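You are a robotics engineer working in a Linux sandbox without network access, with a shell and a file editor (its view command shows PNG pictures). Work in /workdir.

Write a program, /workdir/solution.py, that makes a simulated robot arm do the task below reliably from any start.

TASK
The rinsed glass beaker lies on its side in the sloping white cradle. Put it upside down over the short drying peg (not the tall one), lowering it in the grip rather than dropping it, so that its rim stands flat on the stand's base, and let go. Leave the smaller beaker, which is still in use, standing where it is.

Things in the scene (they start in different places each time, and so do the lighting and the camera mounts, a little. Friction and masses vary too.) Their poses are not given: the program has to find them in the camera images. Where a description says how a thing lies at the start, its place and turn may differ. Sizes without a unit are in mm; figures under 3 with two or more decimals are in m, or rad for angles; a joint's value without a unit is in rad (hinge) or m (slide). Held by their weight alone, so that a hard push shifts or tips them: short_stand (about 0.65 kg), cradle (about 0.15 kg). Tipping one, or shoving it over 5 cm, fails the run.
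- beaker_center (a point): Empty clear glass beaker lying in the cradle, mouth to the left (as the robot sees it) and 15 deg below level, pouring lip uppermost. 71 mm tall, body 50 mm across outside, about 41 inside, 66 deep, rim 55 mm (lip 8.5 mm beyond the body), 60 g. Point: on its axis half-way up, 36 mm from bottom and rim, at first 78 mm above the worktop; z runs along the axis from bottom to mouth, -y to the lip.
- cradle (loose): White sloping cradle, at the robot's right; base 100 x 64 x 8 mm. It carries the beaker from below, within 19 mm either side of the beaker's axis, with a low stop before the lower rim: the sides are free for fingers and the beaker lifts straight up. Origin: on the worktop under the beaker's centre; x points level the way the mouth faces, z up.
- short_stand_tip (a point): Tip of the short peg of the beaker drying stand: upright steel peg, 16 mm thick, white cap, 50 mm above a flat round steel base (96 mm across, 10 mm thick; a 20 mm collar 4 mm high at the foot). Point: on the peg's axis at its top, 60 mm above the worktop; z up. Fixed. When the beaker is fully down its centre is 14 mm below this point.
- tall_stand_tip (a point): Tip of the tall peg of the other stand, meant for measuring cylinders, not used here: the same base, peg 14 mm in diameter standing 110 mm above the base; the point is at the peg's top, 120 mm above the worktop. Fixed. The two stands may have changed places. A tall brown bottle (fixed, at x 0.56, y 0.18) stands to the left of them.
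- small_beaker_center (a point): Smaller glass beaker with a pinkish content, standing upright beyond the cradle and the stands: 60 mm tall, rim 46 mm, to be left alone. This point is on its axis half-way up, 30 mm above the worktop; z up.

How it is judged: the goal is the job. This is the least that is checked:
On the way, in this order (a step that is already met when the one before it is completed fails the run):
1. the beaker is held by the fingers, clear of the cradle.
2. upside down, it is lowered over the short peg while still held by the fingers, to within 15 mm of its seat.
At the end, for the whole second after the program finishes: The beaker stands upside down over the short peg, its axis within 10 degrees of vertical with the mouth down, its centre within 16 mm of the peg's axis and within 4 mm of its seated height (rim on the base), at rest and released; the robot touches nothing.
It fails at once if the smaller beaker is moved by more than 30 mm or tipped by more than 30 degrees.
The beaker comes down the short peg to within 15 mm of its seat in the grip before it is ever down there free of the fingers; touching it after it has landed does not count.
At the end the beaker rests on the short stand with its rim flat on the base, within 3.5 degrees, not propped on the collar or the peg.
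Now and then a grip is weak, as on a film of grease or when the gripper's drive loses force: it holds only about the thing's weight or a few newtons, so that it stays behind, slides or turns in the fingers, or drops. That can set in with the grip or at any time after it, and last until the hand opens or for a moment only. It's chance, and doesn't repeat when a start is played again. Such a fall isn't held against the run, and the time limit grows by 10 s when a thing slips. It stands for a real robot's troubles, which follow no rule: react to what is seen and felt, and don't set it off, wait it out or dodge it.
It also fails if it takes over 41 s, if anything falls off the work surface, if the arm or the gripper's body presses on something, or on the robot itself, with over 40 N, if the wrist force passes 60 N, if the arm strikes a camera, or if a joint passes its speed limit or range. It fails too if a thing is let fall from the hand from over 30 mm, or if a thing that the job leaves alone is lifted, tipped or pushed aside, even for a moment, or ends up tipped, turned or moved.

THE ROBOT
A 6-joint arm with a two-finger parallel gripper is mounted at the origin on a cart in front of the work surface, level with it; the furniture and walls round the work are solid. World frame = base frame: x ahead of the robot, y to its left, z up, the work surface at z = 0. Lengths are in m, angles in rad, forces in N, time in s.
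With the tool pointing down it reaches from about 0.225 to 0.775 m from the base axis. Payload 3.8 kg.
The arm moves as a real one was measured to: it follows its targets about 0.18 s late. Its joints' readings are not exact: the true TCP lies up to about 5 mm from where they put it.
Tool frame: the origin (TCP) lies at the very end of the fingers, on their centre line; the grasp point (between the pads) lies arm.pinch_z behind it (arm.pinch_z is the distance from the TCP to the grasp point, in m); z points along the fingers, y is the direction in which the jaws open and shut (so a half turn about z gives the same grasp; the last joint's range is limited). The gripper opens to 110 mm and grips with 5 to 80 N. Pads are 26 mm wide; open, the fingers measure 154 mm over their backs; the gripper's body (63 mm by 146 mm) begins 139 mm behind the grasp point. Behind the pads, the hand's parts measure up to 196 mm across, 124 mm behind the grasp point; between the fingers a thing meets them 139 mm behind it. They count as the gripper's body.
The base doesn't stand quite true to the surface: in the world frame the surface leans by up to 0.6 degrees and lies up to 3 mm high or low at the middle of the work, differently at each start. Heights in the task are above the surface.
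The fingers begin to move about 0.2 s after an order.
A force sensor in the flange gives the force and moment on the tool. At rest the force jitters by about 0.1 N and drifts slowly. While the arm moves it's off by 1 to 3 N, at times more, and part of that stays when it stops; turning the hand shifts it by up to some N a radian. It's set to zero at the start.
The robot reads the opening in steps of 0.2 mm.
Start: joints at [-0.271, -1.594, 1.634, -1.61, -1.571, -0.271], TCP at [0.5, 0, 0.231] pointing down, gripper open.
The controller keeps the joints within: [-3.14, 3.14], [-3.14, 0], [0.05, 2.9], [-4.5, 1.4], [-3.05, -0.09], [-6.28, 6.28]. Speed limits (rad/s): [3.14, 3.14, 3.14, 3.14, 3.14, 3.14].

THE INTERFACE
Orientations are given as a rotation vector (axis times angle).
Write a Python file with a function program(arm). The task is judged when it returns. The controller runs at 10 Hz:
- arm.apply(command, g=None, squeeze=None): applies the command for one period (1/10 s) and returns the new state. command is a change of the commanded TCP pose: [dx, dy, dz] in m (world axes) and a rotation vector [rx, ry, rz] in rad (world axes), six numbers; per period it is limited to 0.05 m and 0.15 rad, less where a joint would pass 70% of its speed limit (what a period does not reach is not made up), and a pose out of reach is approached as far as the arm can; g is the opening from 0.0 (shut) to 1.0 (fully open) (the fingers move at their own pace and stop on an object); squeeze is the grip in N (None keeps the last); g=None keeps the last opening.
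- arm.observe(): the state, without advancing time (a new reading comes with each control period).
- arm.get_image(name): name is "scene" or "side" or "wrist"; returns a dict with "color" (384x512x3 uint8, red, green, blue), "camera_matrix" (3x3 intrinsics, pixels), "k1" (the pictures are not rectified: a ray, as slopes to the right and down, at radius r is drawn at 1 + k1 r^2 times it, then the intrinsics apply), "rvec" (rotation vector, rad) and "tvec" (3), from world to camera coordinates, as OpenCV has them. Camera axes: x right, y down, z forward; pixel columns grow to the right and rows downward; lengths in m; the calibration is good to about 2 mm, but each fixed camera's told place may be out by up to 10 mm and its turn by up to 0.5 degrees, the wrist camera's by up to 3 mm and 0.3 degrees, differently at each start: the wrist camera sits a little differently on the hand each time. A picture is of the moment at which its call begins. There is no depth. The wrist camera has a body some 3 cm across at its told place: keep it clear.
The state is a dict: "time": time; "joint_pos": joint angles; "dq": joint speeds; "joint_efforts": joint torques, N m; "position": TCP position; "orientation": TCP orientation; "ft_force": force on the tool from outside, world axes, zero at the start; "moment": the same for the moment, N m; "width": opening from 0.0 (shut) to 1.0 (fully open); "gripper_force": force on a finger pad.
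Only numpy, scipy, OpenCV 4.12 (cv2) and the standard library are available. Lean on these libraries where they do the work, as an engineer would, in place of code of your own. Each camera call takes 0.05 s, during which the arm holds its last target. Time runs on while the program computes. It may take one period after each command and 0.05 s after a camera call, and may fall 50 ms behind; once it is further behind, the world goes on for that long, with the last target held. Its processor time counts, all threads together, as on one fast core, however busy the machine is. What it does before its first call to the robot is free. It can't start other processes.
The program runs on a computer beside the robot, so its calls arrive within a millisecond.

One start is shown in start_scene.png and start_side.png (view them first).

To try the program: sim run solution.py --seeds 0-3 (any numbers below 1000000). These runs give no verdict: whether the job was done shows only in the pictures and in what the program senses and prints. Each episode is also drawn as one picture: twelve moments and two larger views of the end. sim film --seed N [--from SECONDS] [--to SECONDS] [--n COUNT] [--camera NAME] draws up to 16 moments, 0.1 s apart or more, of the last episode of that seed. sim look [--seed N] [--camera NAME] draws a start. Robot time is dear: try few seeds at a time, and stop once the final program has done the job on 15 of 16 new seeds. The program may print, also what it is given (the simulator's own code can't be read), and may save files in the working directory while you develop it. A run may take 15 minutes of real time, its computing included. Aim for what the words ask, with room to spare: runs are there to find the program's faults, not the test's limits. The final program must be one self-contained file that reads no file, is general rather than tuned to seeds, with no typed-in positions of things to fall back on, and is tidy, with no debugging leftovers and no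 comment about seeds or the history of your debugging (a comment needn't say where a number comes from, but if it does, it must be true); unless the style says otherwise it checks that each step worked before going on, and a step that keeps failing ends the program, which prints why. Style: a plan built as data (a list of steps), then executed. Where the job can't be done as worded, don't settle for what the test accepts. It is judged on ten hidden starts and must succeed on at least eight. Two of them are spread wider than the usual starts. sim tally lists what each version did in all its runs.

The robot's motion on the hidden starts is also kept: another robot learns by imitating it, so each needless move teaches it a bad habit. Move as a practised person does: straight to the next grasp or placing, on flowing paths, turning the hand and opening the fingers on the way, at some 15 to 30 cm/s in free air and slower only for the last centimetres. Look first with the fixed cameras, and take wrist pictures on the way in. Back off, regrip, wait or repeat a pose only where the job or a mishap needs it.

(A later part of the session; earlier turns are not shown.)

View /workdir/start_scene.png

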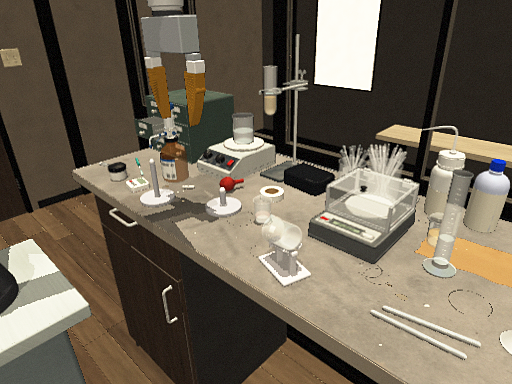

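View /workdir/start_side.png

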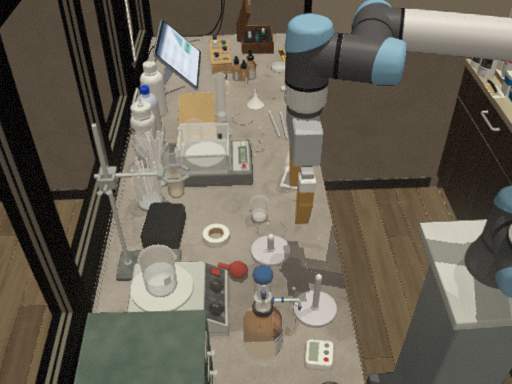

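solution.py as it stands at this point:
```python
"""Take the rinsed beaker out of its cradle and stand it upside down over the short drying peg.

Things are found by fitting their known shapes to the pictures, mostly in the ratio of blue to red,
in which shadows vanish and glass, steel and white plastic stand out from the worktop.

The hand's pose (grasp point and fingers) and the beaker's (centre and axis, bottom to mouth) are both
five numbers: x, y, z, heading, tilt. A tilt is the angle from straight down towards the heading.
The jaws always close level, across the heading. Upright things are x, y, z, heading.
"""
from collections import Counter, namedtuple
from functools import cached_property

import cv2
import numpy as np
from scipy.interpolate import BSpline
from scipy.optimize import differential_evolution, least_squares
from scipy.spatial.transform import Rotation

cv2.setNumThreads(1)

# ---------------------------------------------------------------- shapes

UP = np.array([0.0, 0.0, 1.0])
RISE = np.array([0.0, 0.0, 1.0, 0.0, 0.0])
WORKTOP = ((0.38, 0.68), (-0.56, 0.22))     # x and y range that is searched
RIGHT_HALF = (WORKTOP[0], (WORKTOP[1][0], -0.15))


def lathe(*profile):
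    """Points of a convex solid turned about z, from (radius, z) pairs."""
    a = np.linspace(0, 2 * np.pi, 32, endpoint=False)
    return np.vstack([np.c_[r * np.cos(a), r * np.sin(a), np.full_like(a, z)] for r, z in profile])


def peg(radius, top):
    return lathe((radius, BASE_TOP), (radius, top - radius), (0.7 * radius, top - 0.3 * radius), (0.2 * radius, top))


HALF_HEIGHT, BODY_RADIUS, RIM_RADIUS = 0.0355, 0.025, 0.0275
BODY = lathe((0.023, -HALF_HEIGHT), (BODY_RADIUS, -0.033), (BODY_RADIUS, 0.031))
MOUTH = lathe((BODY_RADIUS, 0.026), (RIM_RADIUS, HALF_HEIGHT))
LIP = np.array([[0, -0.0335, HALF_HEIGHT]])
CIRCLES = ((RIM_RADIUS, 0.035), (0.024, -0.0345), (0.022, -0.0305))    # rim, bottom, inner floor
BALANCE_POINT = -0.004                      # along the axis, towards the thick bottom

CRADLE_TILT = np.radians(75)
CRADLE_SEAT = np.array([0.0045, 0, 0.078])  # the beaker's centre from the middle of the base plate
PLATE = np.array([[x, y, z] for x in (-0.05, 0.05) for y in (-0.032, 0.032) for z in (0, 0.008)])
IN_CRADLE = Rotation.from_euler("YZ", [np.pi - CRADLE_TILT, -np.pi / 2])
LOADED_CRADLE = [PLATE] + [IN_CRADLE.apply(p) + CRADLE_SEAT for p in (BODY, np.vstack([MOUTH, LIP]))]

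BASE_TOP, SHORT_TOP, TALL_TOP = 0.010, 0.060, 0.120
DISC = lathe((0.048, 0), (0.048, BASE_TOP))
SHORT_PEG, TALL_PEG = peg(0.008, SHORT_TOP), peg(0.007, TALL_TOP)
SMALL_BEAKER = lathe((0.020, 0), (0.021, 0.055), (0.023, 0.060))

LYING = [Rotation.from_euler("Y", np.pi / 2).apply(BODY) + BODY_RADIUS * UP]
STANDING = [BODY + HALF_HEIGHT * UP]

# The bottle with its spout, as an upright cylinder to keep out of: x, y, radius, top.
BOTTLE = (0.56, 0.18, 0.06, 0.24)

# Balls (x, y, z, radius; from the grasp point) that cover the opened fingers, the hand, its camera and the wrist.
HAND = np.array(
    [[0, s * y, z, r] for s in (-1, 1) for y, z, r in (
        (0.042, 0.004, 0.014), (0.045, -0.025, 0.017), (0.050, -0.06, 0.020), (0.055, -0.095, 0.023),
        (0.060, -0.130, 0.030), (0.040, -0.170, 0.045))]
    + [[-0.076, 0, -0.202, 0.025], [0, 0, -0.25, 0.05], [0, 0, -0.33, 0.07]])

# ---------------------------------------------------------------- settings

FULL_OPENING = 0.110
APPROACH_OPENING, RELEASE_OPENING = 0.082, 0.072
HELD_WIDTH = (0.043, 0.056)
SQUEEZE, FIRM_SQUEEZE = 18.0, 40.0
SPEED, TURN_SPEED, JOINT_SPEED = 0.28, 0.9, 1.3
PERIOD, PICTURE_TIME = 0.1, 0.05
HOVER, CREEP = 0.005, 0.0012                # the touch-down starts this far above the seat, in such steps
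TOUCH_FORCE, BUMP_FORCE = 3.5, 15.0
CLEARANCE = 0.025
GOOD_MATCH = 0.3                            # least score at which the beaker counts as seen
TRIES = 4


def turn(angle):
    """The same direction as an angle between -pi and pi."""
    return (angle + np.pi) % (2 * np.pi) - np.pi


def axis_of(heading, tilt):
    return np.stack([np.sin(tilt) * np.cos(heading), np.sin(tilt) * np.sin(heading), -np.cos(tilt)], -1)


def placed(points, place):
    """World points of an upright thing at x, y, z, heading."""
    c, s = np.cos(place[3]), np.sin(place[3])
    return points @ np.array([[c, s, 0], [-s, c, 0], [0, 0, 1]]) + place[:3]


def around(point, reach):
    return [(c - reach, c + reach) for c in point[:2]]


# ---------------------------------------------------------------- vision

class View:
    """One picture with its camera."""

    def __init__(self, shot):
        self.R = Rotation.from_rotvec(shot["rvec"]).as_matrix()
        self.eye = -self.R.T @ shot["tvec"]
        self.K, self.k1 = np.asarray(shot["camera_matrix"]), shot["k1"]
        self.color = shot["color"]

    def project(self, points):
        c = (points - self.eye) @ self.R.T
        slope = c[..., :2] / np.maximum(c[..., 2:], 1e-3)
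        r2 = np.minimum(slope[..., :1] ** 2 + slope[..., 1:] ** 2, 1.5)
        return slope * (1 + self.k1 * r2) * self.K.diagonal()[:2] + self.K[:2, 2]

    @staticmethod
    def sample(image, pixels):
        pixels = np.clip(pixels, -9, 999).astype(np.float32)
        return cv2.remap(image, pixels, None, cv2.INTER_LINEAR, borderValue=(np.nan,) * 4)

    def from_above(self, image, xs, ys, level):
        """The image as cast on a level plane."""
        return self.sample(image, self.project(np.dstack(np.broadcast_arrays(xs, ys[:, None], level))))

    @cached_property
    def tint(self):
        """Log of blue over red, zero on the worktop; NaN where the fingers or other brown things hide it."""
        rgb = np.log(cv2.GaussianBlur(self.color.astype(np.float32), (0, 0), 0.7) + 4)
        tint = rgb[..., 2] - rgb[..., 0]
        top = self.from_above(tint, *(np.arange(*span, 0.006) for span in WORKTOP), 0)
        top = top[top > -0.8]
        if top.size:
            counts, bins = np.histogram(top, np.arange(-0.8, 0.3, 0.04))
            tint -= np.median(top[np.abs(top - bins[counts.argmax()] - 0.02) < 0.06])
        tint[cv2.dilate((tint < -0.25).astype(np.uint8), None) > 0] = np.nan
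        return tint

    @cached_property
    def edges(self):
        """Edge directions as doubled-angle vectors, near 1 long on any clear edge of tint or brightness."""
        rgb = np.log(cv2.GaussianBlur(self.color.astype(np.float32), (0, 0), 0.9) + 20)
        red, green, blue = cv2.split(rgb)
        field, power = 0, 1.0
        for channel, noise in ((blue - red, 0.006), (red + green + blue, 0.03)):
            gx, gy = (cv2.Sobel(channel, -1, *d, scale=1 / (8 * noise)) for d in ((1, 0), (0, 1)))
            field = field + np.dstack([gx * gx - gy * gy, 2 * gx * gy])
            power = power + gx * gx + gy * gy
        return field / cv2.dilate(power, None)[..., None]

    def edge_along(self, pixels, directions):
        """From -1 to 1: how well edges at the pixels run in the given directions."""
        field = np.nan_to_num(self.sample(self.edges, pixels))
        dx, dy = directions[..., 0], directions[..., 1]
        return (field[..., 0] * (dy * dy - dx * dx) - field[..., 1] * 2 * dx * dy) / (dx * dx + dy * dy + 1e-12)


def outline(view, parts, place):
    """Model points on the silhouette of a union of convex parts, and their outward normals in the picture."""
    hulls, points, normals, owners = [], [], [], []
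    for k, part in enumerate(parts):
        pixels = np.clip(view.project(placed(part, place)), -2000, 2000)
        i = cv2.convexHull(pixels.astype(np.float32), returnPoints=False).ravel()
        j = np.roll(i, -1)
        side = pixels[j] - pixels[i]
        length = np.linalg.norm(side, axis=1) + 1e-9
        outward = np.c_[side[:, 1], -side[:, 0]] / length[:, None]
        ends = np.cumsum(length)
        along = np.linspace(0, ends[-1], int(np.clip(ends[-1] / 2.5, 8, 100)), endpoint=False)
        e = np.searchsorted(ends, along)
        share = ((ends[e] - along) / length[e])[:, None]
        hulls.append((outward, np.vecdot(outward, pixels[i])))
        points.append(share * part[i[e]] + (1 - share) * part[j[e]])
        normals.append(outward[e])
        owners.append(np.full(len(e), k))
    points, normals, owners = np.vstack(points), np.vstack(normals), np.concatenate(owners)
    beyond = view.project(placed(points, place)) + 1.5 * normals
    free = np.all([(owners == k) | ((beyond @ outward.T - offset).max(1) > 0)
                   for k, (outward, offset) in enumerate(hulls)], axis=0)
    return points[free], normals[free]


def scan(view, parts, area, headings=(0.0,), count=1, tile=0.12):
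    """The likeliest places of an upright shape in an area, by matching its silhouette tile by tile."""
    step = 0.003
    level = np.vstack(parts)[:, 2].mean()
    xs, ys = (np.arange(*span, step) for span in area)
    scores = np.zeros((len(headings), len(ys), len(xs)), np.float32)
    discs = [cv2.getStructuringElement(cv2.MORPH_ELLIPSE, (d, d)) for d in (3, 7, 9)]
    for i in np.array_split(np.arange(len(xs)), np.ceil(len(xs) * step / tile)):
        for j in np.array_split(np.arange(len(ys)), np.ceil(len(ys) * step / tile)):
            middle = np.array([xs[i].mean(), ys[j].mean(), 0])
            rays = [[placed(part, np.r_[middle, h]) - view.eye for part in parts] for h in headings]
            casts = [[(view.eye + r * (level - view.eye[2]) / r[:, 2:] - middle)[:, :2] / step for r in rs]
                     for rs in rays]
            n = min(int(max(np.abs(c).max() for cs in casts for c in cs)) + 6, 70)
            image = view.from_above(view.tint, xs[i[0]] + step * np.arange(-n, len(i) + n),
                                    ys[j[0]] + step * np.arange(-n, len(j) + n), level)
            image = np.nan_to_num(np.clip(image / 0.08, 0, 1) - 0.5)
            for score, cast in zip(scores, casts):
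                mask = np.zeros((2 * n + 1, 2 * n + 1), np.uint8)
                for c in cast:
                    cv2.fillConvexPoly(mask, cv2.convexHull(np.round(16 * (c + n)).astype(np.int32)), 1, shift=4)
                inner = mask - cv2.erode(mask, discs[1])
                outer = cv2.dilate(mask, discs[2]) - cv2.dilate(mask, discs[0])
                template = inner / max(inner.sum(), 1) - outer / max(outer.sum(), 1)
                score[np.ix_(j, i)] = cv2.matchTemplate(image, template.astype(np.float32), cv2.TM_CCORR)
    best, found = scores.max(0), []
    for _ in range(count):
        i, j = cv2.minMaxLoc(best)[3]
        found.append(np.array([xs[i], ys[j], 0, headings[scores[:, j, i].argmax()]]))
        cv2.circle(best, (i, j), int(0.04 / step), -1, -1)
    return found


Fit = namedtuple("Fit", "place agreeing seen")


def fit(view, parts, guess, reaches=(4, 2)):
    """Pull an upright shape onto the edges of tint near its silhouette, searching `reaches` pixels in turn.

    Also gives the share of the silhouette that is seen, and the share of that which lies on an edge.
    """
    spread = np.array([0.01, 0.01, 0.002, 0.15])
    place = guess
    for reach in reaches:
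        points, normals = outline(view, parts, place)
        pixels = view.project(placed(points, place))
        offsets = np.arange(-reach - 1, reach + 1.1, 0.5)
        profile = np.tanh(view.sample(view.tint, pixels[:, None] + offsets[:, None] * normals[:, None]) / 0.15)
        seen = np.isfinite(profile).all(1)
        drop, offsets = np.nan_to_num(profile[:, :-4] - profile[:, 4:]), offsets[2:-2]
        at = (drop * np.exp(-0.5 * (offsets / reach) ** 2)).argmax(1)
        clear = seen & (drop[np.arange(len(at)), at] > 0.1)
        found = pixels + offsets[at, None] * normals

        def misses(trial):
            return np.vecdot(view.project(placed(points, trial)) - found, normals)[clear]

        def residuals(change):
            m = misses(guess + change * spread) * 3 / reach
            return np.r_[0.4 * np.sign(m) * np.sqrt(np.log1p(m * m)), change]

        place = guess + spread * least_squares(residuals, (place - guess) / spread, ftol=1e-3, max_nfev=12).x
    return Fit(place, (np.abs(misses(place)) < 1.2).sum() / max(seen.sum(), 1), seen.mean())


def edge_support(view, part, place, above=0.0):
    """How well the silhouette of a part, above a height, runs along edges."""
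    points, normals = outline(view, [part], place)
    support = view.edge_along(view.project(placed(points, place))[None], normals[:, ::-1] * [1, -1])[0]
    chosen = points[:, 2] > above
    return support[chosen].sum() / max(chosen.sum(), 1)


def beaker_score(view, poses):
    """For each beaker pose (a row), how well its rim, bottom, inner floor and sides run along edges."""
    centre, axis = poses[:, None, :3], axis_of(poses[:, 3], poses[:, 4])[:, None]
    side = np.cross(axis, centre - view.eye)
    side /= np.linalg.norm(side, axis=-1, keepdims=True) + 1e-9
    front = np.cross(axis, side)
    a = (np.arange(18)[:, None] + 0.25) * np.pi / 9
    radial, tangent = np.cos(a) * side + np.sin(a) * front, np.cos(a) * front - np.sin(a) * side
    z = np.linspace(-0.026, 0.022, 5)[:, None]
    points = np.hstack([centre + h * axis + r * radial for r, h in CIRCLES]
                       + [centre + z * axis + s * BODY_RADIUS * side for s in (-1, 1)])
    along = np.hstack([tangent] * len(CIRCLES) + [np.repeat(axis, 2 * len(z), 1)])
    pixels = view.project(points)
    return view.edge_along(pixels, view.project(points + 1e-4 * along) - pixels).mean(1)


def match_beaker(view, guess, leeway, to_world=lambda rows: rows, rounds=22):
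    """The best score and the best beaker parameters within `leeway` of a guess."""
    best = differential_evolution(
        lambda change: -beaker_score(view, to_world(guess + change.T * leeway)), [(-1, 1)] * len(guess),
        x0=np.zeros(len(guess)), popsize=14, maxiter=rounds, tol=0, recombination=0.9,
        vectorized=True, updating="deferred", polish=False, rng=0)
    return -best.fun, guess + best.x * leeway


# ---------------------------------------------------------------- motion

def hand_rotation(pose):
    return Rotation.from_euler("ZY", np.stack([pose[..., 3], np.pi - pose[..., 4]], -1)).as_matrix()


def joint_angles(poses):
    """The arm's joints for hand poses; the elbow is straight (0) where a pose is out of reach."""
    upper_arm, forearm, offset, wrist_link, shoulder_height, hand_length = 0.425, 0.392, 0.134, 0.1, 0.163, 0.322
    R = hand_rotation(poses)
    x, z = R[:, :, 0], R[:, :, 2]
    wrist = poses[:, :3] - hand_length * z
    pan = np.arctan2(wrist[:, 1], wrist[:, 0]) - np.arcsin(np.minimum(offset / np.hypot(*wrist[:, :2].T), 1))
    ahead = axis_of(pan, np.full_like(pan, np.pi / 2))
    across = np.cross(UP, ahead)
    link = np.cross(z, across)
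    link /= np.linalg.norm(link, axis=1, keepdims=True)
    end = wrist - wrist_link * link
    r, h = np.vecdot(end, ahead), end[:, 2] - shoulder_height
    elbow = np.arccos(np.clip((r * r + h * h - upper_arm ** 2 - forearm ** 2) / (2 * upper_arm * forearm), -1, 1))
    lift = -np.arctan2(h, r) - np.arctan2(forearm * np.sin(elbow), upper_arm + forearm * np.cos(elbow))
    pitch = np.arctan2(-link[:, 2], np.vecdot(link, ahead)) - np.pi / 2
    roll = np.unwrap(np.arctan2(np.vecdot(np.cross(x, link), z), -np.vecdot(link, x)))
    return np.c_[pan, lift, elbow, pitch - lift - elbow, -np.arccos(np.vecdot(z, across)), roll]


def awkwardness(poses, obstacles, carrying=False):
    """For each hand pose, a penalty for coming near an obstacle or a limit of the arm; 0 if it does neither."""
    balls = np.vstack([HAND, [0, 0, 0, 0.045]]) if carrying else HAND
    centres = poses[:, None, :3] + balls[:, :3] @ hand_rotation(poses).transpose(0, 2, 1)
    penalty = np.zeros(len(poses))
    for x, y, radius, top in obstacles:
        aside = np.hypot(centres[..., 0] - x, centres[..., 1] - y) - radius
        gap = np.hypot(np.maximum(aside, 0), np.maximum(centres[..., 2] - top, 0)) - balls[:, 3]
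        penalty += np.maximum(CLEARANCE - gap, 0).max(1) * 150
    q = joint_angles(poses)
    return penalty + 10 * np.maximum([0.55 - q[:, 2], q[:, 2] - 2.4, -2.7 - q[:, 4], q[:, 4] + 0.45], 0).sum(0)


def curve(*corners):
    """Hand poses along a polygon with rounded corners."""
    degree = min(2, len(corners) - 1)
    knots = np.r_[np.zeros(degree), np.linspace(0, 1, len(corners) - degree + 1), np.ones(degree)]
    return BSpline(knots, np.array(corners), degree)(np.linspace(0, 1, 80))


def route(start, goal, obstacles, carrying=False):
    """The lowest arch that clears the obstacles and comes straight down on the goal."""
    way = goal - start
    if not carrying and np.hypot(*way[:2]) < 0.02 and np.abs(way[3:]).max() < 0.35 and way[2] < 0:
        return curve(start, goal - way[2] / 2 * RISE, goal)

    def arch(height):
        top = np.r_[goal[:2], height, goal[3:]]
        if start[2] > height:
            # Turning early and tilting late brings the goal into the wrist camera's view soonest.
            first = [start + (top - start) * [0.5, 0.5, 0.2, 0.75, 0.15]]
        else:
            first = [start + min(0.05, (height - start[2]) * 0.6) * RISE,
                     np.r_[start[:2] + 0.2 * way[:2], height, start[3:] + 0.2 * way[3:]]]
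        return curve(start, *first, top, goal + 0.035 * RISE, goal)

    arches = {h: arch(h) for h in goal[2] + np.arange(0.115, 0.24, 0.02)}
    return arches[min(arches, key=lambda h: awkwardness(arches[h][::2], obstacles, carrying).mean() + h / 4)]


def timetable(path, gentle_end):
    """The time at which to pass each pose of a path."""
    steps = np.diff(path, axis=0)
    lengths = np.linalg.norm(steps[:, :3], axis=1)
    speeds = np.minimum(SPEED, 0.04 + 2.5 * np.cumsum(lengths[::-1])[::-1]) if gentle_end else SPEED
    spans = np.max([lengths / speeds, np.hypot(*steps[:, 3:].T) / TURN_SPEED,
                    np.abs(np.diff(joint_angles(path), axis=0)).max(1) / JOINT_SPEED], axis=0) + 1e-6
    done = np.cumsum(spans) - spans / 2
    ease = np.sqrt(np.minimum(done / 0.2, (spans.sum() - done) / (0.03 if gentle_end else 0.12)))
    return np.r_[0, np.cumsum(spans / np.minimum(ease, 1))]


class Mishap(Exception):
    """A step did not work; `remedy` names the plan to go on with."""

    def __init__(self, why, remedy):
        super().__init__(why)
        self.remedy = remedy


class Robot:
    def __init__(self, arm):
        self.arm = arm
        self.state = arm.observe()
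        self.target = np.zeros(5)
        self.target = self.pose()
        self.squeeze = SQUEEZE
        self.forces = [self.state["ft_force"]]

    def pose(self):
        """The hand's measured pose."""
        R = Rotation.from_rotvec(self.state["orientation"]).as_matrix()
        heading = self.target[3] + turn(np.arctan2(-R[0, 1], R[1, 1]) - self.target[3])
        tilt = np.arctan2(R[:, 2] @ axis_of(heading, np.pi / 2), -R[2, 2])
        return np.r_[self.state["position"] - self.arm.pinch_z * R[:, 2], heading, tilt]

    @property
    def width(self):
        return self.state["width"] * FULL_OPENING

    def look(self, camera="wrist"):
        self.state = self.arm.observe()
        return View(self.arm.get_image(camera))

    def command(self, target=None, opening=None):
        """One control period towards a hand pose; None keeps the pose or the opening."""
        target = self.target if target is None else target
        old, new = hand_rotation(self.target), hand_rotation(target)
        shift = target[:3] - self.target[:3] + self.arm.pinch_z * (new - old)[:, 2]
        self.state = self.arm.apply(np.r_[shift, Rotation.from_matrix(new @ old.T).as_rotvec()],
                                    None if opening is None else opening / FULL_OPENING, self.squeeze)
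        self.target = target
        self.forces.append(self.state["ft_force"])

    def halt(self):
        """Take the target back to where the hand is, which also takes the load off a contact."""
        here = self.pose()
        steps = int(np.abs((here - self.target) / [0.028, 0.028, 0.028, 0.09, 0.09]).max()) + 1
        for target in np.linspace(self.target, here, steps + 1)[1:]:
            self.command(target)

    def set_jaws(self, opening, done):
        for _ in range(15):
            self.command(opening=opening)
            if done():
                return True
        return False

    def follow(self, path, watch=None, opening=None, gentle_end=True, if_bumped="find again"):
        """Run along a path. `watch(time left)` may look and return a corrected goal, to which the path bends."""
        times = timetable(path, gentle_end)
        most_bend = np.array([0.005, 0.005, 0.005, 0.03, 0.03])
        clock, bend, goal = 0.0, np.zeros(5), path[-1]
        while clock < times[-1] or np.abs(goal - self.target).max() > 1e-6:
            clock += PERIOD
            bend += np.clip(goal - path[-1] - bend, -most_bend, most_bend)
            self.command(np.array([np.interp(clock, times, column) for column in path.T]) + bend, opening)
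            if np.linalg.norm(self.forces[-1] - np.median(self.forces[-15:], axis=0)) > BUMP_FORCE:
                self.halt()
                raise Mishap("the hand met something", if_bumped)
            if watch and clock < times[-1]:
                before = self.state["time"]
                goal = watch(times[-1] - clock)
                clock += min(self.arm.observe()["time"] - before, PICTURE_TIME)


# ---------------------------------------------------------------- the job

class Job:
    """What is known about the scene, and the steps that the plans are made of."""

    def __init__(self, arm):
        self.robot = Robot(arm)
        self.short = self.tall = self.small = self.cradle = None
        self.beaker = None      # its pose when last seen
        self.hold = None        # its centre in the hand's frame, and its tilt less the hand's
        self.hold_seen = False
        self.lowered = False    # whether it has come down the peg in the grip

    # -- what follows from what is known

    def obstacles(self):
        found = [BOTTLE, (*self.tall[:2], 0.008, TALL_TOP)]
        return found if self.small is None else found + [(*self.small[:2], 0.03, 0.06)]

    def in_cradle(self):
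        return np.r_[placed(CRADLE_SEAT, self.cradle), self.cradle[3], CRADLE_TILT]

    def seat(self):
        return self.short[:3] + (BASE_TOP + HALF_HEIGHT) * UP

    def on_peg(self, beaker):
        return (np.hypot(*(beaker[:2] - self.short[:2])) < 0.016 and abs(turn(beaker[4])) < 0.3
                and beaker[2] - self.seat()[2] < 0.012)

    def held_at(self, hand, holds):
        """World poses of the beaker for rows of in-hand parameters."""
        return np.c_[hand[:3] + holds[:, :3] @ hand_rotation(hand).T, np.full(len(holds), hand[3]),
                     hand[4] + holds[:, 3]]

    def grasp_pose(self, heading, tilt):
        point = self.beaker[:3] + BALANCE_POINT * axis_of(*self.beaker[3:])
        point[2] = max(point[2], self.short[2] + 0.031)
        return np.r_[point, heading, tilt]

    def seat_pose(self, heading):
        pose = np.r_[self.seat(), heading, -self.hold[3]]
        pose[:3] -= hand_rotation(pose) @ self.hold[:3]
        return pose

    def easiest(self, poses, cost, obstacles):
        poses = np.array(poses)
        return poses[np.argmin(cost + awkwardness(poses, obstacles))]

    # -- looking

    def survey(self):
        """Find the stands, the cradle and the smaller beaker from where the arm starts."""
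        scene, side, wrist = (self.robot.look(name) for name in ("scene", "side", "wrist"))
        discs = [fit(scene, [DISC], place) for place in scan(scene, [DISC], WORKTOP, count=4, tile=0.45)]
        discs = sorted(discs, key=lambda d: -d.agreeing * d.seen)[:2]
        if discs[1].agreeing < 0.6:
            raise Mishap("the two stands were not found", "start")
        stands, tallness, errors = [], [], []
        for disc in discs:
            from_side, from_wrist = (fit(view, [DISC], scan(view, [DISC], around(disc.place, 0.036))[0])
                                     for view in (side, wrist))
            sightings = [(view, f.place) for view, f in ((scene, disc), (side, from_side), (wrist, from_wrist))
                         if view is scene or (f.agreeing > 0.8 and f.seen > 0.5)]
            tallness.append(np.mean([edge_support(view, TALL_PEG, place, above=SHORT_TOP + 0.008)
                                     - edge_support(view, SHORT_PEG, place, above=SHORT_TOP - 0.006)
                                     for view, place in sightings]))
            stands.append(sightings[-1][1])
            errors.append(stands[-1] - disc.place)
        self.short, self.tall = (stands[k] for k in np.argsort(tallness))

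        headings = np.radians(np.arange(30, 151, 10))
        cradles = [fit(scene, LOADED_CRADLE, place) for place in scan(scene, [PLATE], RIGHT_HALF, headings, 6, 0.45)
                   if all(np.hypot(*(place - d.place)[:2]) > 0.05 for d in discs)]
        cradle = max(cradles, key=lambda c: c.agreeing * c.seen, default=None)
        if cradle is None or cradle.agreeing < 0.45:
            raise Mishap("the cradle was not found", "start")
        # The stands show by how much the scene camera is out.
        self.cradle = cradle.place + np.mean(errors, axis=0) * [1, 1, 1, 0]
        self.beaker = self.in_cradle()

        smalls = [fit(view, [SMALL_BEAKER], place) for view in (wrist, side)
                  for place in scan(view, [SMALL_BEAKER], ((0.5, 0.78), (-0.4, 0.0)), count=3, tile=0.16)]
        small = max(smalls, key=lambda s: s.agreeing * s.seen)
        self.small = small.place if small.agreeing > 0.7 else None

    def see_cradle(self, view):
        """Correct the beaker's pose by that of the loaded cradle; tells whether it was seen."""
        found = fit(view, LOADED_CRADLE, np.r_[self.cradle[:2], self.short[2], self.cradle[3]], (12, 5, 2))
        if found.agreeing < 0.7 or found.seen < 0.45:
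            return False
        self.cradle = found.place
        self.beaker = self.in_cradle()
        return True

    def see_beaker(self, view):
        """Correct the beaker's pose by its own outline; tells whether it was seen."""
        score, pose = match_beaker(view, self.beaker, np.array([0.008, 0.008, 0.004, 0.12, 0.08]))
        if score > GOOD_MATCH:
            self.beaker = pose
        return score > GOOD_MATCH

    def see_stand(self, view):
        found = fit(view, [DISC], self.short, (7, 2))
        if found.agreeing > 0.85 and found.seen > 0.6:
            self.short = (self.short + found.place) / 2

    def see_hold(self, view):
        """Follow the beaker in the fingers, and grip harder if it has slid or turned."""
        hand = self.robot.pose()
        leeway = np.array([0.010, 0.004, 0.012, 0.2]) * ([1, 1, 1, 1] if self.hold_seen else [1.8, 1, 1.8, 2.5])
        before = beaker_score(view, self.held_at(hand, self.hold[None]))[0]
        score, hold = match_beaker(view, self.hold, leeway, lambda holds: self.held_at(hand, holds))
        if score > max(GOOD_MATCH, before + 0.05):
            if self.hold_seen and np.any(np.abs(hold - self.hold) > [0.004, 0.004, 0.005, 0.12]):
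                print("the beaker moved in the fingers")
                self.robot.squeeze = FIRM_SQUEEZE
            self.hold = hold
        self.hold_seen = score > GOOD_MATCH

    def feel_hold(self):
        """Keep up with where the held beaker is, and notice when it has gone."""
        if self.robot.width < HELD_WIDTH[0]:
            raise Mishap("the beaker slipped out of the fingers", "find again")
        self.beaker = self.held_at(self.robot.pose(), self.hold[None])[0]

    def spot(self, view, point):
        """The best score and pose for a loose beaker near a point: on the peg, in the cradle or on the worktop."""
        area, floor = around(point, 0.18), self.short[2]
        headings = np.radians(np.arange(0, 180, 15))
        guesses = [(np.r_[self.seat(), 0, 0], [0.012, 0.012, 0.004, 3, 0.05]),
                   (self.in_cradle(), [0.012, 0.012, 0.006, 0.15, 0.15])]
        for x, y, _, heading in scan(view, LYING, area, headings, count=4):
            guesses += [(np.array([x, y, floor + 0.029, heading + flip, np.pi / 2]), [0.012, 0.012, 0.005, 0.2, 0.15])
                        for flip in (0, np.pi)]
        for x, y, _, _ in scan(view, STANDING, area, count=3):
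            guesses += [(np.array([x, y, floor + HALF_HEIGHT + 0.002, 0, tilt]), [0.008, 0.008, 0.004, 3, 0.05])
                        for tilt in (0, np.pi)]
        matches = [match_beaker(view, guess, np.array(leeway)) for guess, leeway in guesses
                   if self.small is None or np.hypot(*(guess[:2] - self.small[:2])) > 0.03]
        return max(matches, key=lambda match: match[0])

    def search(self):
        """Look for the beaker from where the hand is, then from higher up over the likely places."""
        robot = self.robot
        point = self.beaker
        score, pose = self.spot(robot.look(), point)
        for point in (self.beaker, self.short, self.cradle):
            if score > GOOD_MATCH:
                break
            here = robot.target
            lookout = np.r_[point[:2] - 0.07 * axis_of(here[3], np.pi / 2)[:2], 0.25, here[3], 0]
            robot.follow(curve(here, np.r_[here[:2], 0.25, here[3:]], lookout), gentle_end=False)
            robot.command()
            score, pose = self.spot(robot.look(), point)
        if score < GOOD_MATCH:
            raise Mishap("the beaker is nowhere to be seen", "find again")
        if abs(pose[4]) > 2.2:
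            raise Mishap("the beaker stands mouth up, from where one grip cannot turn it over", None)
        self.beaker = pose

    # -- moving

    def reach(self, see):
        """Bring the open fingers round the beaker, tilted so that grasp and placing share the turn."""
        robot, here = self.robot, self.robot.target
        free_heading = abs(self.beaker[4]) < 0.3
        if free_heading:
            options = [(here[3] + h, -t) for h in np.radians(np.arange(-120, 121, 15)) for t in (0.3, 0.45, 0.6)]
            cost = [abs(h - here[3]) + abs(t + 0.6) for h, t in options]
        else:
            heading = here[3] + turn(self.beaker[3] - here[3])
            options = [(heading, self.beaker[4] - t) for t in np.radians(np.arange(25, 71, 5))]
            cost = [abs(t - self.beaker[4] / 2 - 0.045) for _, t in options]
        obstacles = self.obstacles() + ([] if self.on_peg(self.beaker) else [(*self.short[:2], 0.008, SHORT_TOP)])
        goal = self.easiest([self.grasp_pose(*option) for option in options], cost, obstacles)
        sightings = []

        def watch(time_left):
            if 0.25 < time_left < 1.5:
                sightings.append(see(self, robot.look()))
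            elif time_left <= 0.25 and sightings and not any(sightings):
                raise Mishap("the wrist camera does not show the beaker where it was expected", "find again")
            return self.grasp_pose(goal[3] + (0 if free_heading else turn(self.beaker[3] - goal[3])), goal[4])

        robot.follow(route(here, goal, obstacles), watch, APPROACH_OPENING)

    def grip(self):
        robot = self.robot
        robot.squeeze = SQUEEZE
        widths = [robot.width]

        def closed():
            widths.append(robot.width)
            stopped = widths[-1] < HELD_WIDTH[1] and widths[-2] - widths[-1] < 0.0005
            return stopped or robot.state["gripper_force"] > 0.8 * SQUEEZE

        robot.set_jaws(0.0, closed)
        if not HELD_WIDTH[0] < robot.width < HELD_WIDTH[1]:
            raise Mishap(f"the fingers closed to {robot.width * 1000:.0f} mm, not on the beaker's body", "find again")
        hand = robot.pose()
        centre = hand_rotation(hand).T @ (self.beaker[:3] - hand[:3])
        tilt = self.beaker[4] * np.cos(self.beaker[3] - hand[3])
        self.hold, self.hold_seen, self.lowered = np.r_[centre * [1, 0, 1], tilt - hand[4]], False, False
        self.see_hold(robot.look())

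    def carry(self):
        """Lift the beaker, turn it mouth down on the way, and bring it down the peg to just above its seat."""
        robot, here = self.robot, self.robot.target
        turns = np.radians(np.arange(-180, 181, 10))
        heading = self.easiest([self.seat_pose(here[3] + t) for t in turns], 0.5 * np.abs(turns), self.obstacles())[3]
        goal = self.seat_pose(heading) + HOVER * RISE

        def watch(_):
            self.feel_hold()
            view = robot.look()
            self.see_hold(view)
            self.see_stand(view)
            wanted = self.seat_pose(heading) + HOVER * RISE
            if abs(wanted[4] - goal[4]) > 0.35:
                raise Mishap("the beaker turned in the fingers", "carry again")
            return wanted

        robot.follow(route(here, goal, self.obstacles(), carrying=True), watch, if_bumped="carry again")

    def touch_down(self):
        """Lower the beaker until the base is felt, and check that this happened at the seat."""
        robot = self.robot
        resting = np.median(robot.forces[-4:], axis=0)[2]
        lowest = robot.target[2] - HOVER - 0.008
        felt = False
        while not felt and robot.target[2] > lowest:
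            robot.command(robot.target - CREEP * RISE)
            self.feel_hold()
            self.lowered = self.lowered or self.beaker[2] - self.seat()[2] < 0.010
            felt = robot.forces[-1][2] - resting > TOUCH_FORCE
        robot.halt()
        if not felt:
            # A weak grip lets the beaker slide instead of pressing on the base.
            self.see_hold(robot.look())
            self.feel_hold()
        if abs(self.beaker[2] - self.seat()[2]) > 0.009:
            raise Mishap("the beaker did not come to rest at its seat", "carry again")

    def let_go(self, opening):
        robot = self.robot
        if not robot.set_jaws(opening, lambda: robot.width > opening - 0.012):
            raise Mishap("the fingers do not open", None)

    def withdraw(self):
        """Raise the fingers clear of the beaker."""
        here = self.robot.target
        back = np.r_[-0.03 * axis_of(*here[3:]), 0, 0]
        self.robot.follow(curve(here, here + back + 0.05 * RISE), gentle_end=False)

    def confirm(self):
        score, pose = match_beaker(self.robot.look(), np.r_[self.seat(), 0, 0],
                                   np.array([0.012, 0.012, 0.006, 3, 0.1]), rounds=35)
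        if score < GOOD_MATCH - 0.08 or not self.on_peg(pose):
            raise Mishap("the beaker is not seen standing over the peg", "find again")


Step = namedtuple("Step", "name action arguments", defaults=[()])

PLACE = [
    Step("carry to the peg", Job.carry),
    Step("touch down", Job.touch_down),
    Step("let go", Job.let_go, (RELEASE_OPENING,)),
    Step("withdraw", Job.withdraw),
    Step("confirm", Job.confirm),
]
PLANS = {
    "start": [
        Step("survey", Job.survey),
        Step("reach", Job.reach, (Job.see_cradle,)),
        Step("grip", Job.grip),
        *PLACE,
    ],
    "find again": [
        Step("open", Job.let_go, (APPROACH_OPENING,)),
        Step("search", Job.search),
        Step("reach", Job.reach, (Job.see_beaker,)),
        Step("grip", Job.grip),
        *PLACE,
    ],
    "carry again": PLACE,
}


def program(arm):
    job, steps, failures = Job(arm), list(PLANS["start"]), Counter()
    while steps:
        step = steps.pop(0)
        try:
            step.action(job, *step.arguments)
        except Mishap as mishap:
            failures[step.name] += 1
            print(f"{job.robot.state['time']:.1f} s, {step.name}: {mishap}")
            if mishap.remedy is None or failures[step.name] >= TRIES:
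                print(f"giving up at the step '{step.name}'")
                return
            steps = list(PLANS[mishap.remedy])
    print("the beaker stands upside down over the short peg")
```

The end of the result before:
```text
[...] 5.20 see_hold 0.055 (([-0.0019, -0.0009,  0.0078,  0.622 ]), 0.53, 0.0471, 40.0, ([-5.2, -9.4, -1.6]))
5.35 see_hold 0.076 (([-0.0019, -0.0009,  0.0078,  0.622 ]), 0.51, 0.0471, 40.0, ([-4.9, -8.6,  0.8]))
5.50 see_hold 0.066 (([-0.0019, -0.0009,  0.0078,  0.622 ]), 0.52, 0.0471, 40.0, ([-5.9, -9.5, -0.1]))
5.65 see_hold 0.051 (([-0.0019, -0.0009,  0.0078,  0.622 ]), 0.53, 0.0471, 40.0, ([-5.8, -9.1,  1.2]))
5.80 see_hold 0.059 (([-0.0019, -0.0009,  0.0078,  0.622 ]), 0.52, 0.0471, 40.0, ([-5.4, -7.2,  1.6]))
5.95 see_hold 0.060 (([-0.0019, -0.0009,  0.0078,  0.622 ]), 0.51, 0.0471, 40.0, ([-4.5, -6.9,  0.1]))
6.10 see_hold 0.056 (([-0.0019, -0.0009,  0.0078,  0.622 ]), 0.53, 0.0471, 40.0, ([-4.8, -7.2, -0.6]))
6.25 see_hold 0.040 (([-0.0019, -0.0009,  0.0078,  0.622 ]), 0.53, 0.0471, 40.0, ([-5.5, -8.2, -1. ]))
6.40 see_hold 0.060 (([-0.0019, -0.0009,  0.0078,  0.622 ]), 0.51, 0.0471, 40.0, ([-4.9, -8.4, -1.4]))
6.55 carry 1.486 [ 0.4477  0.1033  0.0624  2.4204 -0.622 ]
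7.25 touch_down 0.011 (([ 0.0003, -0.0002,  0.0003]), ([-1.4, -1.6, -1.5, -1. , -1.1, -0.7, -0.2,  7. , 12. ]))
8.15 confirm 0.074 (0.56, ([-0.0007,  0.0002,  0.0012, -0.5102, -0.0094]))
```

```bash
cd /workdir; cat > t4.py <<'E'
import pickle,time
from solution import *
import solution as S
np.set_printoptions(precision=4,suppress=True,linewidth=200)
class A:
    pinch_z=.0189
    def __init__(s,d): s.d=d
    def observe(s): return s.d
def load(k):
    L=pickle.load(open(f'd/run{k}.pkl','rb')); out=[]
    for n,st,im in L:
        if n=='wrist':
            r=Robot(A(st)); out.append((View(im),r.pose(),r.width,st['time']))
    return out
held=lambda h,u: Job.held_at(None,h,u)
if __name__=='__main__':
  F={k:[f for f in load(k) if f[2]<.055] for k in range(4)}
  U={}
  for k in F:
    fr=F[k][2::2]
    r=differential_evolution(lambda u:-np.mean([beaker_score(v,held(h,u.T)) for v,h,*_ in fr],0),[(-.006,.004),(-.004,.004),(.002,.02),(.55,.68)],vectorized=True,updating='deferred',polish=False,maxiter=50,tol=0,rng=0)
    U[k]=r.x; print(k,r.x,r.fun)
  pickle.dump(U,open('d/U.pkl','wb'))
  # circle calibration
  base=S.CIRCLES
  for c in range(3):
    rs=base[c][0]+np.arange(-2,2.1,.5)*1e-3; zs=base[c][1]+np.arange(-2,2.1,.5)*1e-3
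    M=np.zeros((9,9))
    for i,r in enumerate(rs):
      for j,z in enumerate(zs):
        S.CIRCLES=((r,z),)
        M[i,j]=np.mean([beaker_score(v,held(h,U[k][None]))[0] for k in F for v,h,*_ in F[k][2::2]])
    print(base[c]); print(M.round(2))
  S.CIRCLES=base
  for k,c in ((0,[0.5027,-0.416,-0.002,1.325]),(1,[0.4944,-0.275,0.001,1.12]),(2,[0.5266,-0.342,0.002,1.545]),(3,[0.485,-0.413,0,1.197])):
    al=[f for f in load(k) if f[2]>.07 and f[3]<4][-7:]
    c=np.array(c); g=np.r_[placed(CRADLE_SEAT,c),c[3],CRADLE_TILT]
    r=differential_evolution(lambda u:-np.mean([beaker_score(v,g+u.T) for v,*_ in al],0),[(-.008,.008)]*3+[(-.06,.06)]*2,vectorized=True,updating='deferred',polish=False,maxiter=60,tol=0,rng=0)
    print(k,g,r.x,r.fun,[round(float(beaker_score(v,(g+r.x)[None])[0]),2) for v,*_ in al])
E
OMP_NUM_THREADS=1 python3 t4.py
```

```text
0 [-0.0003  0.0002  0.0153  0.6075] -0.4649019977692828
1 [-0.0024  0.0021  0.0085  0.603 ] -0.5075917836696386
2 [-0.0023 -0.0008  0.0073  0.6141] -0.44518693453965497
3 [-0.0017 -0.0005  0.009   0.615 ] -0.5102868854439163
(0.0275, 0.035)
[[0.44 0.46 0.45 0.42 0.38 0.36 0.36 0.38 0.39]
 [0.4  0.43 0.44 0.44 0.42 0.42 0.42 0.42 0.42]
 [0.38 0.4  0.43 0.47 0.49 0.5  0.48 0.46 0.42]
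 [0.4  0.42 0.46 0.52 0.55 0.55 0.51 0.46 0.41]
 [0.45 0.48 0.52 0.55 0.57 0.55 0.51 0.45 0.4 ]
 [0.48 0.5  0.51 0.51 0.51 0.5  0.48 0.44 0.4 ]
 [0.45 0.45 0.44 0.42 0.41 0.42 0.43 0.42 0.4 ]
 [0.4  0.38 0.37 0.35 0.35 0.35 0.37 0.38 0.39]
 [0.35 0.34 0.33 0.32 0.31 0.31 0.32 0.35 0.37]]
(0.024, -0.0345)
[[0.46 0.51 0.51 0.44 0.38 0.36 0.36 0.4  0.47]
 [0.43 0.49 0.52 0.48 0.41 0.37 0.38 0.4  0.44]
 [0.39 0.45 0.51 0.51 0.46 0.41 0.4  0.4  0.42]
 [0.36 0.4  0.47 0.53 0.51 0.47 0.43 0.42 0.42]
 [0.36 0.38 0.43 0.51 0.56 0.54 0.49 0.46 0.44]
 [0.36 0.37 0.4  0.47 0.55 0.56 0.52 0.48 0.46]
 [0.36 0.36 0.38 0.43 0.5  0.55 0.52 0.48 0.45]
 [0.34 0.34 0.36 0.39 0.45 0.51 0.51 0.47 0.43]
 [0.33 0.33 0.35 0.36 0.4  0.45 0.48 0.46 0.41]]
(0.022, -0.0305)
[[0.48 0.47 0.47 0.46 0.43 0.41 0.39 0.38 0.36]
 [0.51 0.5  0.5  0.5  0.47 0.43 0.41 0.38 0.36]
 [0.52 0.53 0.53 0.52 0.5  0.46 0.42 0.38 0.34]
 [0.5  0.54 0.54 0.54 0.53 0.48 0.43 0.37 0.33]
 [0.47 0.53 0.54 0.54 0.54 0.5  0.44 0.37 0.32]
 [0.44 0.49 0.52 0.52 0.52 0.5  0.45 0.38 0.33]
 [0.42 0.46 0.5  0.5  0.49 0.48 0.46 0.41 0.36]
 [0.42 0.45 0.48 0.49 0.46 0.45 0.44 0.42 0.39]
 [0.44 0.45 0.47 0.48 0.45 0.43 0.43 0.42 0.4 ]]
0 [ 0.5038 -0.4116  0.076   1.325   1.309 ] [-0.0009  0.0009 -0.0011  0.0104  0.0215] -0.33385777232086256 [0.34, 0.37, 0.34, 0.28, 0.32, 0.33, 0.36]
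1 [ 0.4964 -0.2709  0.079   1.12    1.309 ] [ 0.0009  0.0015 -0.0016  0.0116  0.0029] -0.2791235608441494 [0.14, 0.23, 0.25, 0.26, 0.34, 0.35, 0.37]
2 [ 0.5267 -0.3375  0.08    1.545   1.309 ] [ 0.0004  0.0008 -0.002   0.0087  0.0246] -0.2828801358553365 [0.2, 0.27, 0.31, 0.23, 0.26, 0.33, 0.37]
3 [ 0.4866 -0.4088  0.078   1.197   1.309 ] [ 0.0007  0.0005 -0.0045 -0.0035  0.0327] -0.19854604459695865 [0.01, 0.07, 0.16, 0.23, 0.23, 0.33, 0.36]
```

```bash
cd /workdir; cat > t5.py <<'E'
from t4 import *
import copy
U=pickle.load(open('d/U.pkl','rb'))
F=[(k,f) for k in range(4) for f in [f for f in load(k) if f[2]<.055][::2]]
for k,f in F:
    v=f[0]; v.edges; v.soft=copy.copy(v); v.soft.edges=cv2.GaussianBlur(v.edges,(0,0),1.5)
def de(view,guess,lee,tw,pop,rounds,**kw):
    b=differential_evolution(lambda c:-beaker_score(view,tw(guess+c.T*lee)),[(-1,1)]*len(guess),x0=np.zeros(len(guess)),popsize=pop,maxiter=rounds,tol=0,recombination=0.9,vectorized=True,updating="deferred",polish=False,rng=0,**kw)
    return -b.fun,guess+b.x*lee
def cem(view,guess,lee,tw,n,rounds,first,keep=12):
    rng=np.random.default_rng(0); X=np.vstack([guess,guess+lee*rng.uniform(-1,1,(first,len(guess)))]); s=beaker_score(view,tw(X))
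    for r in range(rounds):
        i=np.argsort(-s)[:keep]; X,s=X[i],s[i]
        sig=0.3*(0.65**r)
        a,b,c=rng.integers(keep,size=(3,n)); 
        N=X[np.minimum(a,rng.integers(keep,size=n))]+.4*(X[b]-X[c])*rng.random((n,1))+lee*sig*.4*rng.standard_normal((n,len(guess)))
        X=np.vstack([X,N]); s=np.r_[s,beaker_score(view,tw(N))]
    return s.max(),X[s.argmax()]
L=np.array([.010,.004,.012,.2])
M={
 'cur':lambda v,g,tw:de(v,g,L,tw,14,22),
 'big':lambda v,g,tw:de(v,g,L,tw,30,14),
 'mut':lambda v,g,tw:de(v,g,L,tw,14,22,mutation=(.3,.7)),
 'rand':lambda v,g,tw:de(v,g,L,tw,14,22,mutation=(.4,.8),strategy='currenttobest1bin'),
 'soft':lambda v,g,tw:de(v,de(v.soft,g,L,tw,14,14)[1],L*[.3,.3,.4,.4],tw,10,12),
 'cem':lambda v,g,tw:cem(v,g,L,tw,150,7,700),
 'cem2':lambda v,g,tw:cem(v,g,L,tw,120,9,400,16),
}
for n,m in M.items():
    rng=np.random.default_rng(1); E=[];t=time.process_time(); D=[]
    for k,(v,h,*_) in F:
      for rep in range(2):
        g=U[k]+L*[1,.3,1,1]*rng.uniform(-.8,.8,4); s,u=m(v,g,lambda x:held(h,x)); E.append(np.abs(u-U[k])); D.append(s-beaker_score(v,held(h,U[k][None]))[0])
    E=np.array(E); print(n,round((time.process_time()-t)/len(E),3),'ok',np.mean((E<[.002,.002,.003,.06]).all(1)).round(2),np.median(E,0),np.percentile(E,95,0),np.percentile(D,[5,50,95]))
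E
OMP_NUM_THREADS=1 python3 t5.py
```

```text
cur 0.044 ok 0.94 [0.0003 0.0001 0.0003 0.0107] [0.0015 0.0002 0.0041 0.0351] [-0.0001  0.0076  0.058 ]
big 0.041 ok 0.96 [0.0003 0.0001 0.0004 0.0121] [0.001  0.0002 0.0017 0.0344] [-0.0074  0.0048  0.0559]
mut 0.044 ok 0.95 [0.0002 0.0001 0.0003 0.0101] [0.0015 0.0002 0.0016 0.0332] [0.0017 0.0098 0.0585]
rand 0.048 ok 0.98 [0.0002 0.0001 0.0003 0.0081] [0.0009 0.0002 0.0013 0.0307] [0.0009 0.0087 0.0579]
soft 0.053 ok 0.94 [0.0003 0.0001 0.0003 0.0112] [0.0016 0.0002 0.0036 0.0364] [-0.003   0.0072  0.0577]
cem 0.035 ok 1.0 [0.0002 0.0001 0.0003 0.0067] [0.0008 0.0002 0.0012 0.0308] [0.0017 0.0093 0.0581]
cem2 0.028 ok 0.99 [0.0002 0.0001 0.0003 0.0092] [0.0008 0.0002 0.001  0.0315] [0.0015 0.0094 0.0581]
```

```bash
cd /workdir; python3 - <<'E'
s=open('solution.py').read()
a=s.index('def match_beaker'); b=s.index('# ---------------------------------------------------------------- motion')
s=s[:a]+'''def match_beaker(view, guess, leeway, to_world=lambda rows: rows):
    """The best score and the best beaker parameters within `leeway` of a guess."""
    def cost(changes):
        return -beaker_score(view, to_world(guess + changes.T * leeway))

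    draws = np.random.default_rng(0).uniform(-1, 1, (700, len(guess)))
    draws[:100] *= np.linspace(0, 0.3, 100)[:, None]
    best = differential_evolution(
        cost, [(-1, 1)] * len(guess), init=draws[np.argsort(cost(draws.T))[:40]], strategy="currenttobest1bin",
        mutation=(0.4, 0.8), recombination=0.9, maxiter=15, tol=0, vectorized=True, updating="deferred",
        polish=False, rng=0)
    return -best.fun, guess + best.x * leeway


'''+s[b:]
s=s.replace('''        score, pose = match_beaker(self.robot.look(), np.r_[self.seat(), 0, 0],
                                   np.array([0.012, 0.012, 0.006, 3, 0.1]), rounds=35)
''','''        score, pose = match_beaker(self.robot.look(), np.r_[self.seat(), 0, 0], np.array([0.012, 0.012, 0.006, 3, 0.1]))
''')
s=s.replace("[0.0045, 0, 0.078]","[0.0055, 0, 0.077]").replace("HOVER, CREEP = 0.005, 0.0012  ","HOVER, CREEP = 0.003, 0.0007  ")
s=s.replace("q[:, 2] - 2.4,","q[:, 2] - 2.55,")
s=s.replace('''    q = joint_angles(poses)
    return penalty''','''    penalty += np.maximum(centres[..., 0] + balls[:, 3] - WORKTOP[0][1], 0).max(1) * 30     # clutter at the back
    q = joint_angles(poses)
    return penalty''')
open('solution.py','w').write(s)
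E
sed -i "s/^M={/M={'new':lambda v,g,tw:match_beaker(v,g,L,tw),}\nM0={/" t5.py; OMP_NUM_THREADS=1 python3 t5.py
cat > t6.py <<'E'
from solution import *
np.set_printoptions(precision=2,suppress=True,linewidth=220)
j=Job.__new__(Job); j.hold=np.array([-.002,0,.005,.61]); j.small=None
for sh,ta in [((.471,.071),(.53,-.108)),((.446,.103),(.476,-.126)),((.50,.10),(.476,-.126)),((.44,.14),(.476,-.126)),((.55,.05),(.476,-.126)),((.58,-.09),(.45,-.26)),((.49,-.07),(.47,.087)),((.567,-.226),(.478,-.108)),((.43,-.1),(.44,.03))]:
    j.short=np.r_[sh,0,0]; j.tall=np.r_[ta,0,0]
    H=np.radians(np.arange(-60,241,15)); print(sh,awkwardness(np.array([j.seat_pose(h) for h in H]),j.obstacles()))
print(np.degrees(H))
E
python3 t6.py
```

```text
new 0.037 ok 0.99 [0.0003 0.0001 0.0003 0.0094] [0.0011 0.0002 0.0016 0.0338] [-0.0019  0.0077  0.0572]
(0.471, 0.071) [ 0.    0.37  3.76  8.   10.59 11.84 11.27 10.5  10.5  10.5  10.5   8.25  5.84  2.11  0.1   0.42  0.96  1.01  0.5   0.    0.  ]
(0.446, 0.103) [ 1.01  3.76  7.44 10.43 11.29 11.09 10.52 10.5  10.5  10.5   8.25  5.77  2.1   0.41  0.    0.65  1.32  1.51  1.13  0.25  0.  ]
(0.5, 0.1) [ 5.41  6.79  8.51 10.46 12.91 12.71 12.14 11.24 10.5  10.5  10.5  10.5   8.25  7.13  6.17  5.49  4.37  3.03  1.21  0.    0.  ]
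(0.44, 0.14) [ 5.05  8.25 10.5  10.91 11.11 10.91 10.5  10.5  10.5   8.75  6.78  3.56  2.03  1.32  0.13  0.27  1.05  1.41  1.22  0.48  0.  ]
(0.55, 0.05) [ 1.05  2.24  3.95  5.2   7.06 10.34 11.84 12.74 11.55 10.5  10.5  10.5  10.5  10.41  8.14  4.42  1.99  1.15  0.18  0.    0.  ]
(0.58, -0.09) [1.95 3.14 4.04 4.61 4.81 4.61 4.04 3.14 1.95 0.58 2.56 1.44 0.   0.   0.   0.   0.   0.   0.   0.   0.  ]
(0.49, -0.07) [0.   0.44 1.34 1.91 2.11 1.91 1.34 0.44 1.98 4.44 1.57 0.   0.   0.   0.04 0.52 0.52 0.   0.   0.   0.  ]
(0.567, -0.226) [1.56 2.75 3.65 4.22 4.42 4.22 3.65 2.75 1.56 0.19 0.   0.   0.   0.   0.   0.   0.   0.   0.   0.   0.  ]
(0.43, -0.1) [0.   0.   0.   0.11 0.31 0.11 0.09 1.42 0.68 0.   0.   0.   1.37 1.68 1.58 1.91 1.64 0.84 0.   0.   0.  ]
[-60. -45. -30. -15.   0.  15.  30.  45.  60.  75.  90. 105. 120. 135. 150. 165. 180. 195. 210. 225. 240.]
```

```bash
cd /workdir; cat > drop.py <<'E'

class _Drop:
    def __init__(s,a,delay): s.a=a; s.pinch_z=a.pinch_z; s.delay=delay; s.t0=None; s.g=1; s.observe=a.observe; s.get_image=a.get_image; s.done=False
    def apply(s,c,g=None,squeeze=None):
        if g is not None: s.g=g
        st=s.a.observe()
        if s.t0 is None and st['gripper_force']>10: s.t0=st['time']
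        gg=s.g
        if s.t0 is not None and s.delay<=st['time']-s.t0<s.delay+(.7 if s.delay==0 else .25): gg=max(gg,0.52)
        return s.a.apply(c,gg,squeeze)
_p1=program
def program(arm):
    k=int(round(np.linalg.norm(arm.get_image('scene')['tvec'])*1e5))
    d=DELAYS[k%len(DELAYS)]; print('drop delay',d)
    _p1(_Drop(arm,d))
E
for a in "4 0" "5 0.4" "6 0.9" "7 1.3"; do set -- $a; (cat solution.py dbg.py drop.py rec.py; echo "DELAYS=[$2]") > dev.py; sim run dev.py --seeds $1; done
```

```text
seed 4: stopped at 10.30 s: the arm or the gripper's body pressed on something with over 40 N (10.3 s, 0.68 s of it while the program computed)
  peaks (forces smoothed over 0.04 s; joint_speed as a share of its limit): {'wrist_N': 47.1, 'joint_speed': 0.45}
  printed:
    drop delay 0
    4.6 s, carry to the peg: the beaker slipped out of the fingers
    7.9 s, grip: the fingers closed to 0 mm, not on the beaker's body
    0.15 survey 0.224 (([ 0.4971, -0.0019,  0.0014,  0.0012]), ([ 0.4774, -0.2619, -0.0003,  0.0007]), ([ 0.4538, -0.3937,  0.0011,  1.1072]), ([ 0.5702, -0.1572, -0.0002, -0.0004]))
    2.98 reach 0.274 [ 0.4495 -0.3888  0.0809  1.1167  0.6981]
    3.38 see_hold 0.067 (([-0.0023,  0.0003,  0.0047,  0.6276]), 0.33, 0.0475, 18.0, ([ 2.3, -0.7,  0. ]))
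    4.42 see_hold 0.052 (([-0.0023,  0.0003,  0.0047,  0.6276]), 0.16, 0.0481, 0.0, ([ 3.8, -3. , -0.6]))
    5.08 spot 0.618 ((0.3132757650322676), ([ 0.3454, -0.1599,  0.0343,  1.5743,  1.5761]))
    7.18 reach 0.437 [ 0.3376 -0.1616  0.0375  1.5867  0.7907]
    8.38 spot 0.604 ((0.3127985451837519), ([ 0.2242, -0.1342,  0.0287,  0.5636,  1.5678]))
    log 4
seed 4 drawn, picture: /workdir/pics/film_14_4.png
1 run
seed 5: ran (22.47 s, 1.07 s of it while the program computed)
  peaks (forces smoothed over 0.04 s; joint_speed as a share of its limit): {'wrist_N': 59.63, 'joint_speed': 0.44}
  printed:
    drop delay 0.4
    5.0 s, carry to the peg: the beaker slipped out of the fingers
    7.4 s, reach: the hand met something
    11.0 s, grip: the fingers closed to 59 mm, not on the beaker's body
    the beaker stands upside down over the short peg
    0.15 survey 0.284 (([ 0.4548, -0.2639, -0.001 ,  0.0101]), ([ 0.5815, -0.0901,  0.0004, -0.0063]), ([ 0.5062, -0.4371, -0.0014,  1.5184]), ([ 0.5876, -0.1945, -0.0001,  0.0019]))
    3.35 reach 0.276 [ 0.5002 -0.4343  0.0767  1.5086  0.6981]
    3.75 see_hold 0.068 (([-0.0012, -0.0005,  0.0036,  0.6651]), 0.33, 0.0475, 18.0, ([-1.7, -5. , -0.3]))
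    5.45 spot 0.724 ((0.339183488110004), ([ 0.4458, -0.4234,  0.0357,  1.3245, -0.0411]))
    7.46 spot 0.719 ((0.3604652172373555), ([ 0.4464, -0.4168,  0.03  ,  1.2926,  1.6964]))
    10.67 reach 0.445 [ 0.4431 -0.4257  0.0285  1.2919  0.911 ]
    11.27 spot 0.436 ((0.401329195600729), ([ 0.4421, -0.4157,  0.0222,  4.4776,  1.5863]))
    16.02 reach 0.404 [ 0.4408 -0.415   0.0282 -1.7978  0.8009]
    19.27 see_hold 0.048 (([-0.0022, -0.0008,  0.0117,  0.8439]), 0.48, 0.0472, 18.0, ([ 2.2, -5.1, -0.7]))
    19.43 carry 1.217 [ 0.4497 -0.2698  0.0525 -1.7978 -0.8439]
    20.23 touch_down 0.015 (([ 0.0001,  0.0001, -0.0005]), ([-1. , -1.8, -1.3, -0.8, -0.9, -0.9,  1.3,  6.8, 11.2]))
    21.12 confirm 0.037 (0.55, ([ 0.0016,  0.0055, -0.0022, -1.9444, -0.0391]))
    log 5
seed 5 drawn, picture: /workdir/pics/film_15_5.png
1 run
seed 6: stopped at 9.18 s: the force at the wrist passed 60 N (9.18 s, 0.53 s of it while the program computed)
  peaks (forces smoothed over 0.04 s; joint_speed as a share of its limit): {'wrist_N': 60.11, 'joint_speed': 0.45}
  printed:
    drop delay 0.9
    5.1 s, carry to the peg: the beaker slipped out of the fingers
    9.2 s, reach: the hand met something
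    0.15 survey 0.230 (([ 0.5674, -0.2263,  0.0008, -0.0016]), ([ 0.4778, -0.1081,  0.0017, -0.0143]), ([ 0.4539, -0.3629,  0.0012,  1.1829]), ([ 0.697 , -0.2201, -0.0001,  0.0016]))
    3.02 reach 0.234 [ 0.4529 -0.3582  0.0826  1.1694  0.6981]
    3.42 see_hold 0.052 (([-0.0022, -0.0008,  0.0022,  0.6475]), 0.36, 0.0475, 18.0, ([-3.4, -0.2,  2. ]))
    4.92 see_hold 0.048 (([-0.003 , -0.0005,  0.0097,  0.5992]), 0.16, 0.048, 0.0, ([-3.7, -2.4, -0.1]))
    5.57 spot 0.760 ((0.49198176838822627), ([ 0.6144, -0.3444,  0.0383, -0.0125,  1.5545]))
    log 6
seed 6 drawn, picture: /workdir/pics/film_16_6.png
1 run
seed 7: ran (7.78 s, 0.48 s of it while the program computed)
  peaks (forces smoothed over 0.04 s; joint_speed as a share of its limit): {'wrist_N': 3.63, 'joint_speed': 0.43}
  printed:
    drop delay 1.3
    the beaker moved in the fingers
    5.5 s, carry to the peg: the beaker slipped out of the fingers
    6.0 s, search: the beaker stands mouth up, from where one grip cannot turn it over
    giving up at the step 'search'
    0.15 survey 0.200 (([ 0.4735, -0.2992, -0.0003, -0.0003]), ([0.4782, 0.0133, 0.0017, 0.0006]), ([ 0.4993, -0.4409,  0.0003,  1.1943]), ([ 0.6103, -0.1838, -0.    ,  0.0018]))
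    3.02 reach 0.247 [ 0.4997 -0.4383  0.0785  1.2165  0.6981]
    3.42 see_hold 0.048 (([-0.0015,  0.0006,  0.0043,  0.6527]), 0.38, 0.0477, 18.0, ([-2.3, -0.2,  2.6]))
    5.38 see_hold 0.047 (([-0.0034,  0.0011,  0.0119,  0.6198]), 0.18, 0.0481, 0.0, ([-1.2,  1.7,  1.3]))
    6.03 spot 0.460 ((0.5375828573044333), ([ 0.4113, -0.4437,  0.0399, -0.7366,  3.106 ]))
    log 7
seed 7 drawn, picture: /workdir/pics/film_17_7.png
1 run
```

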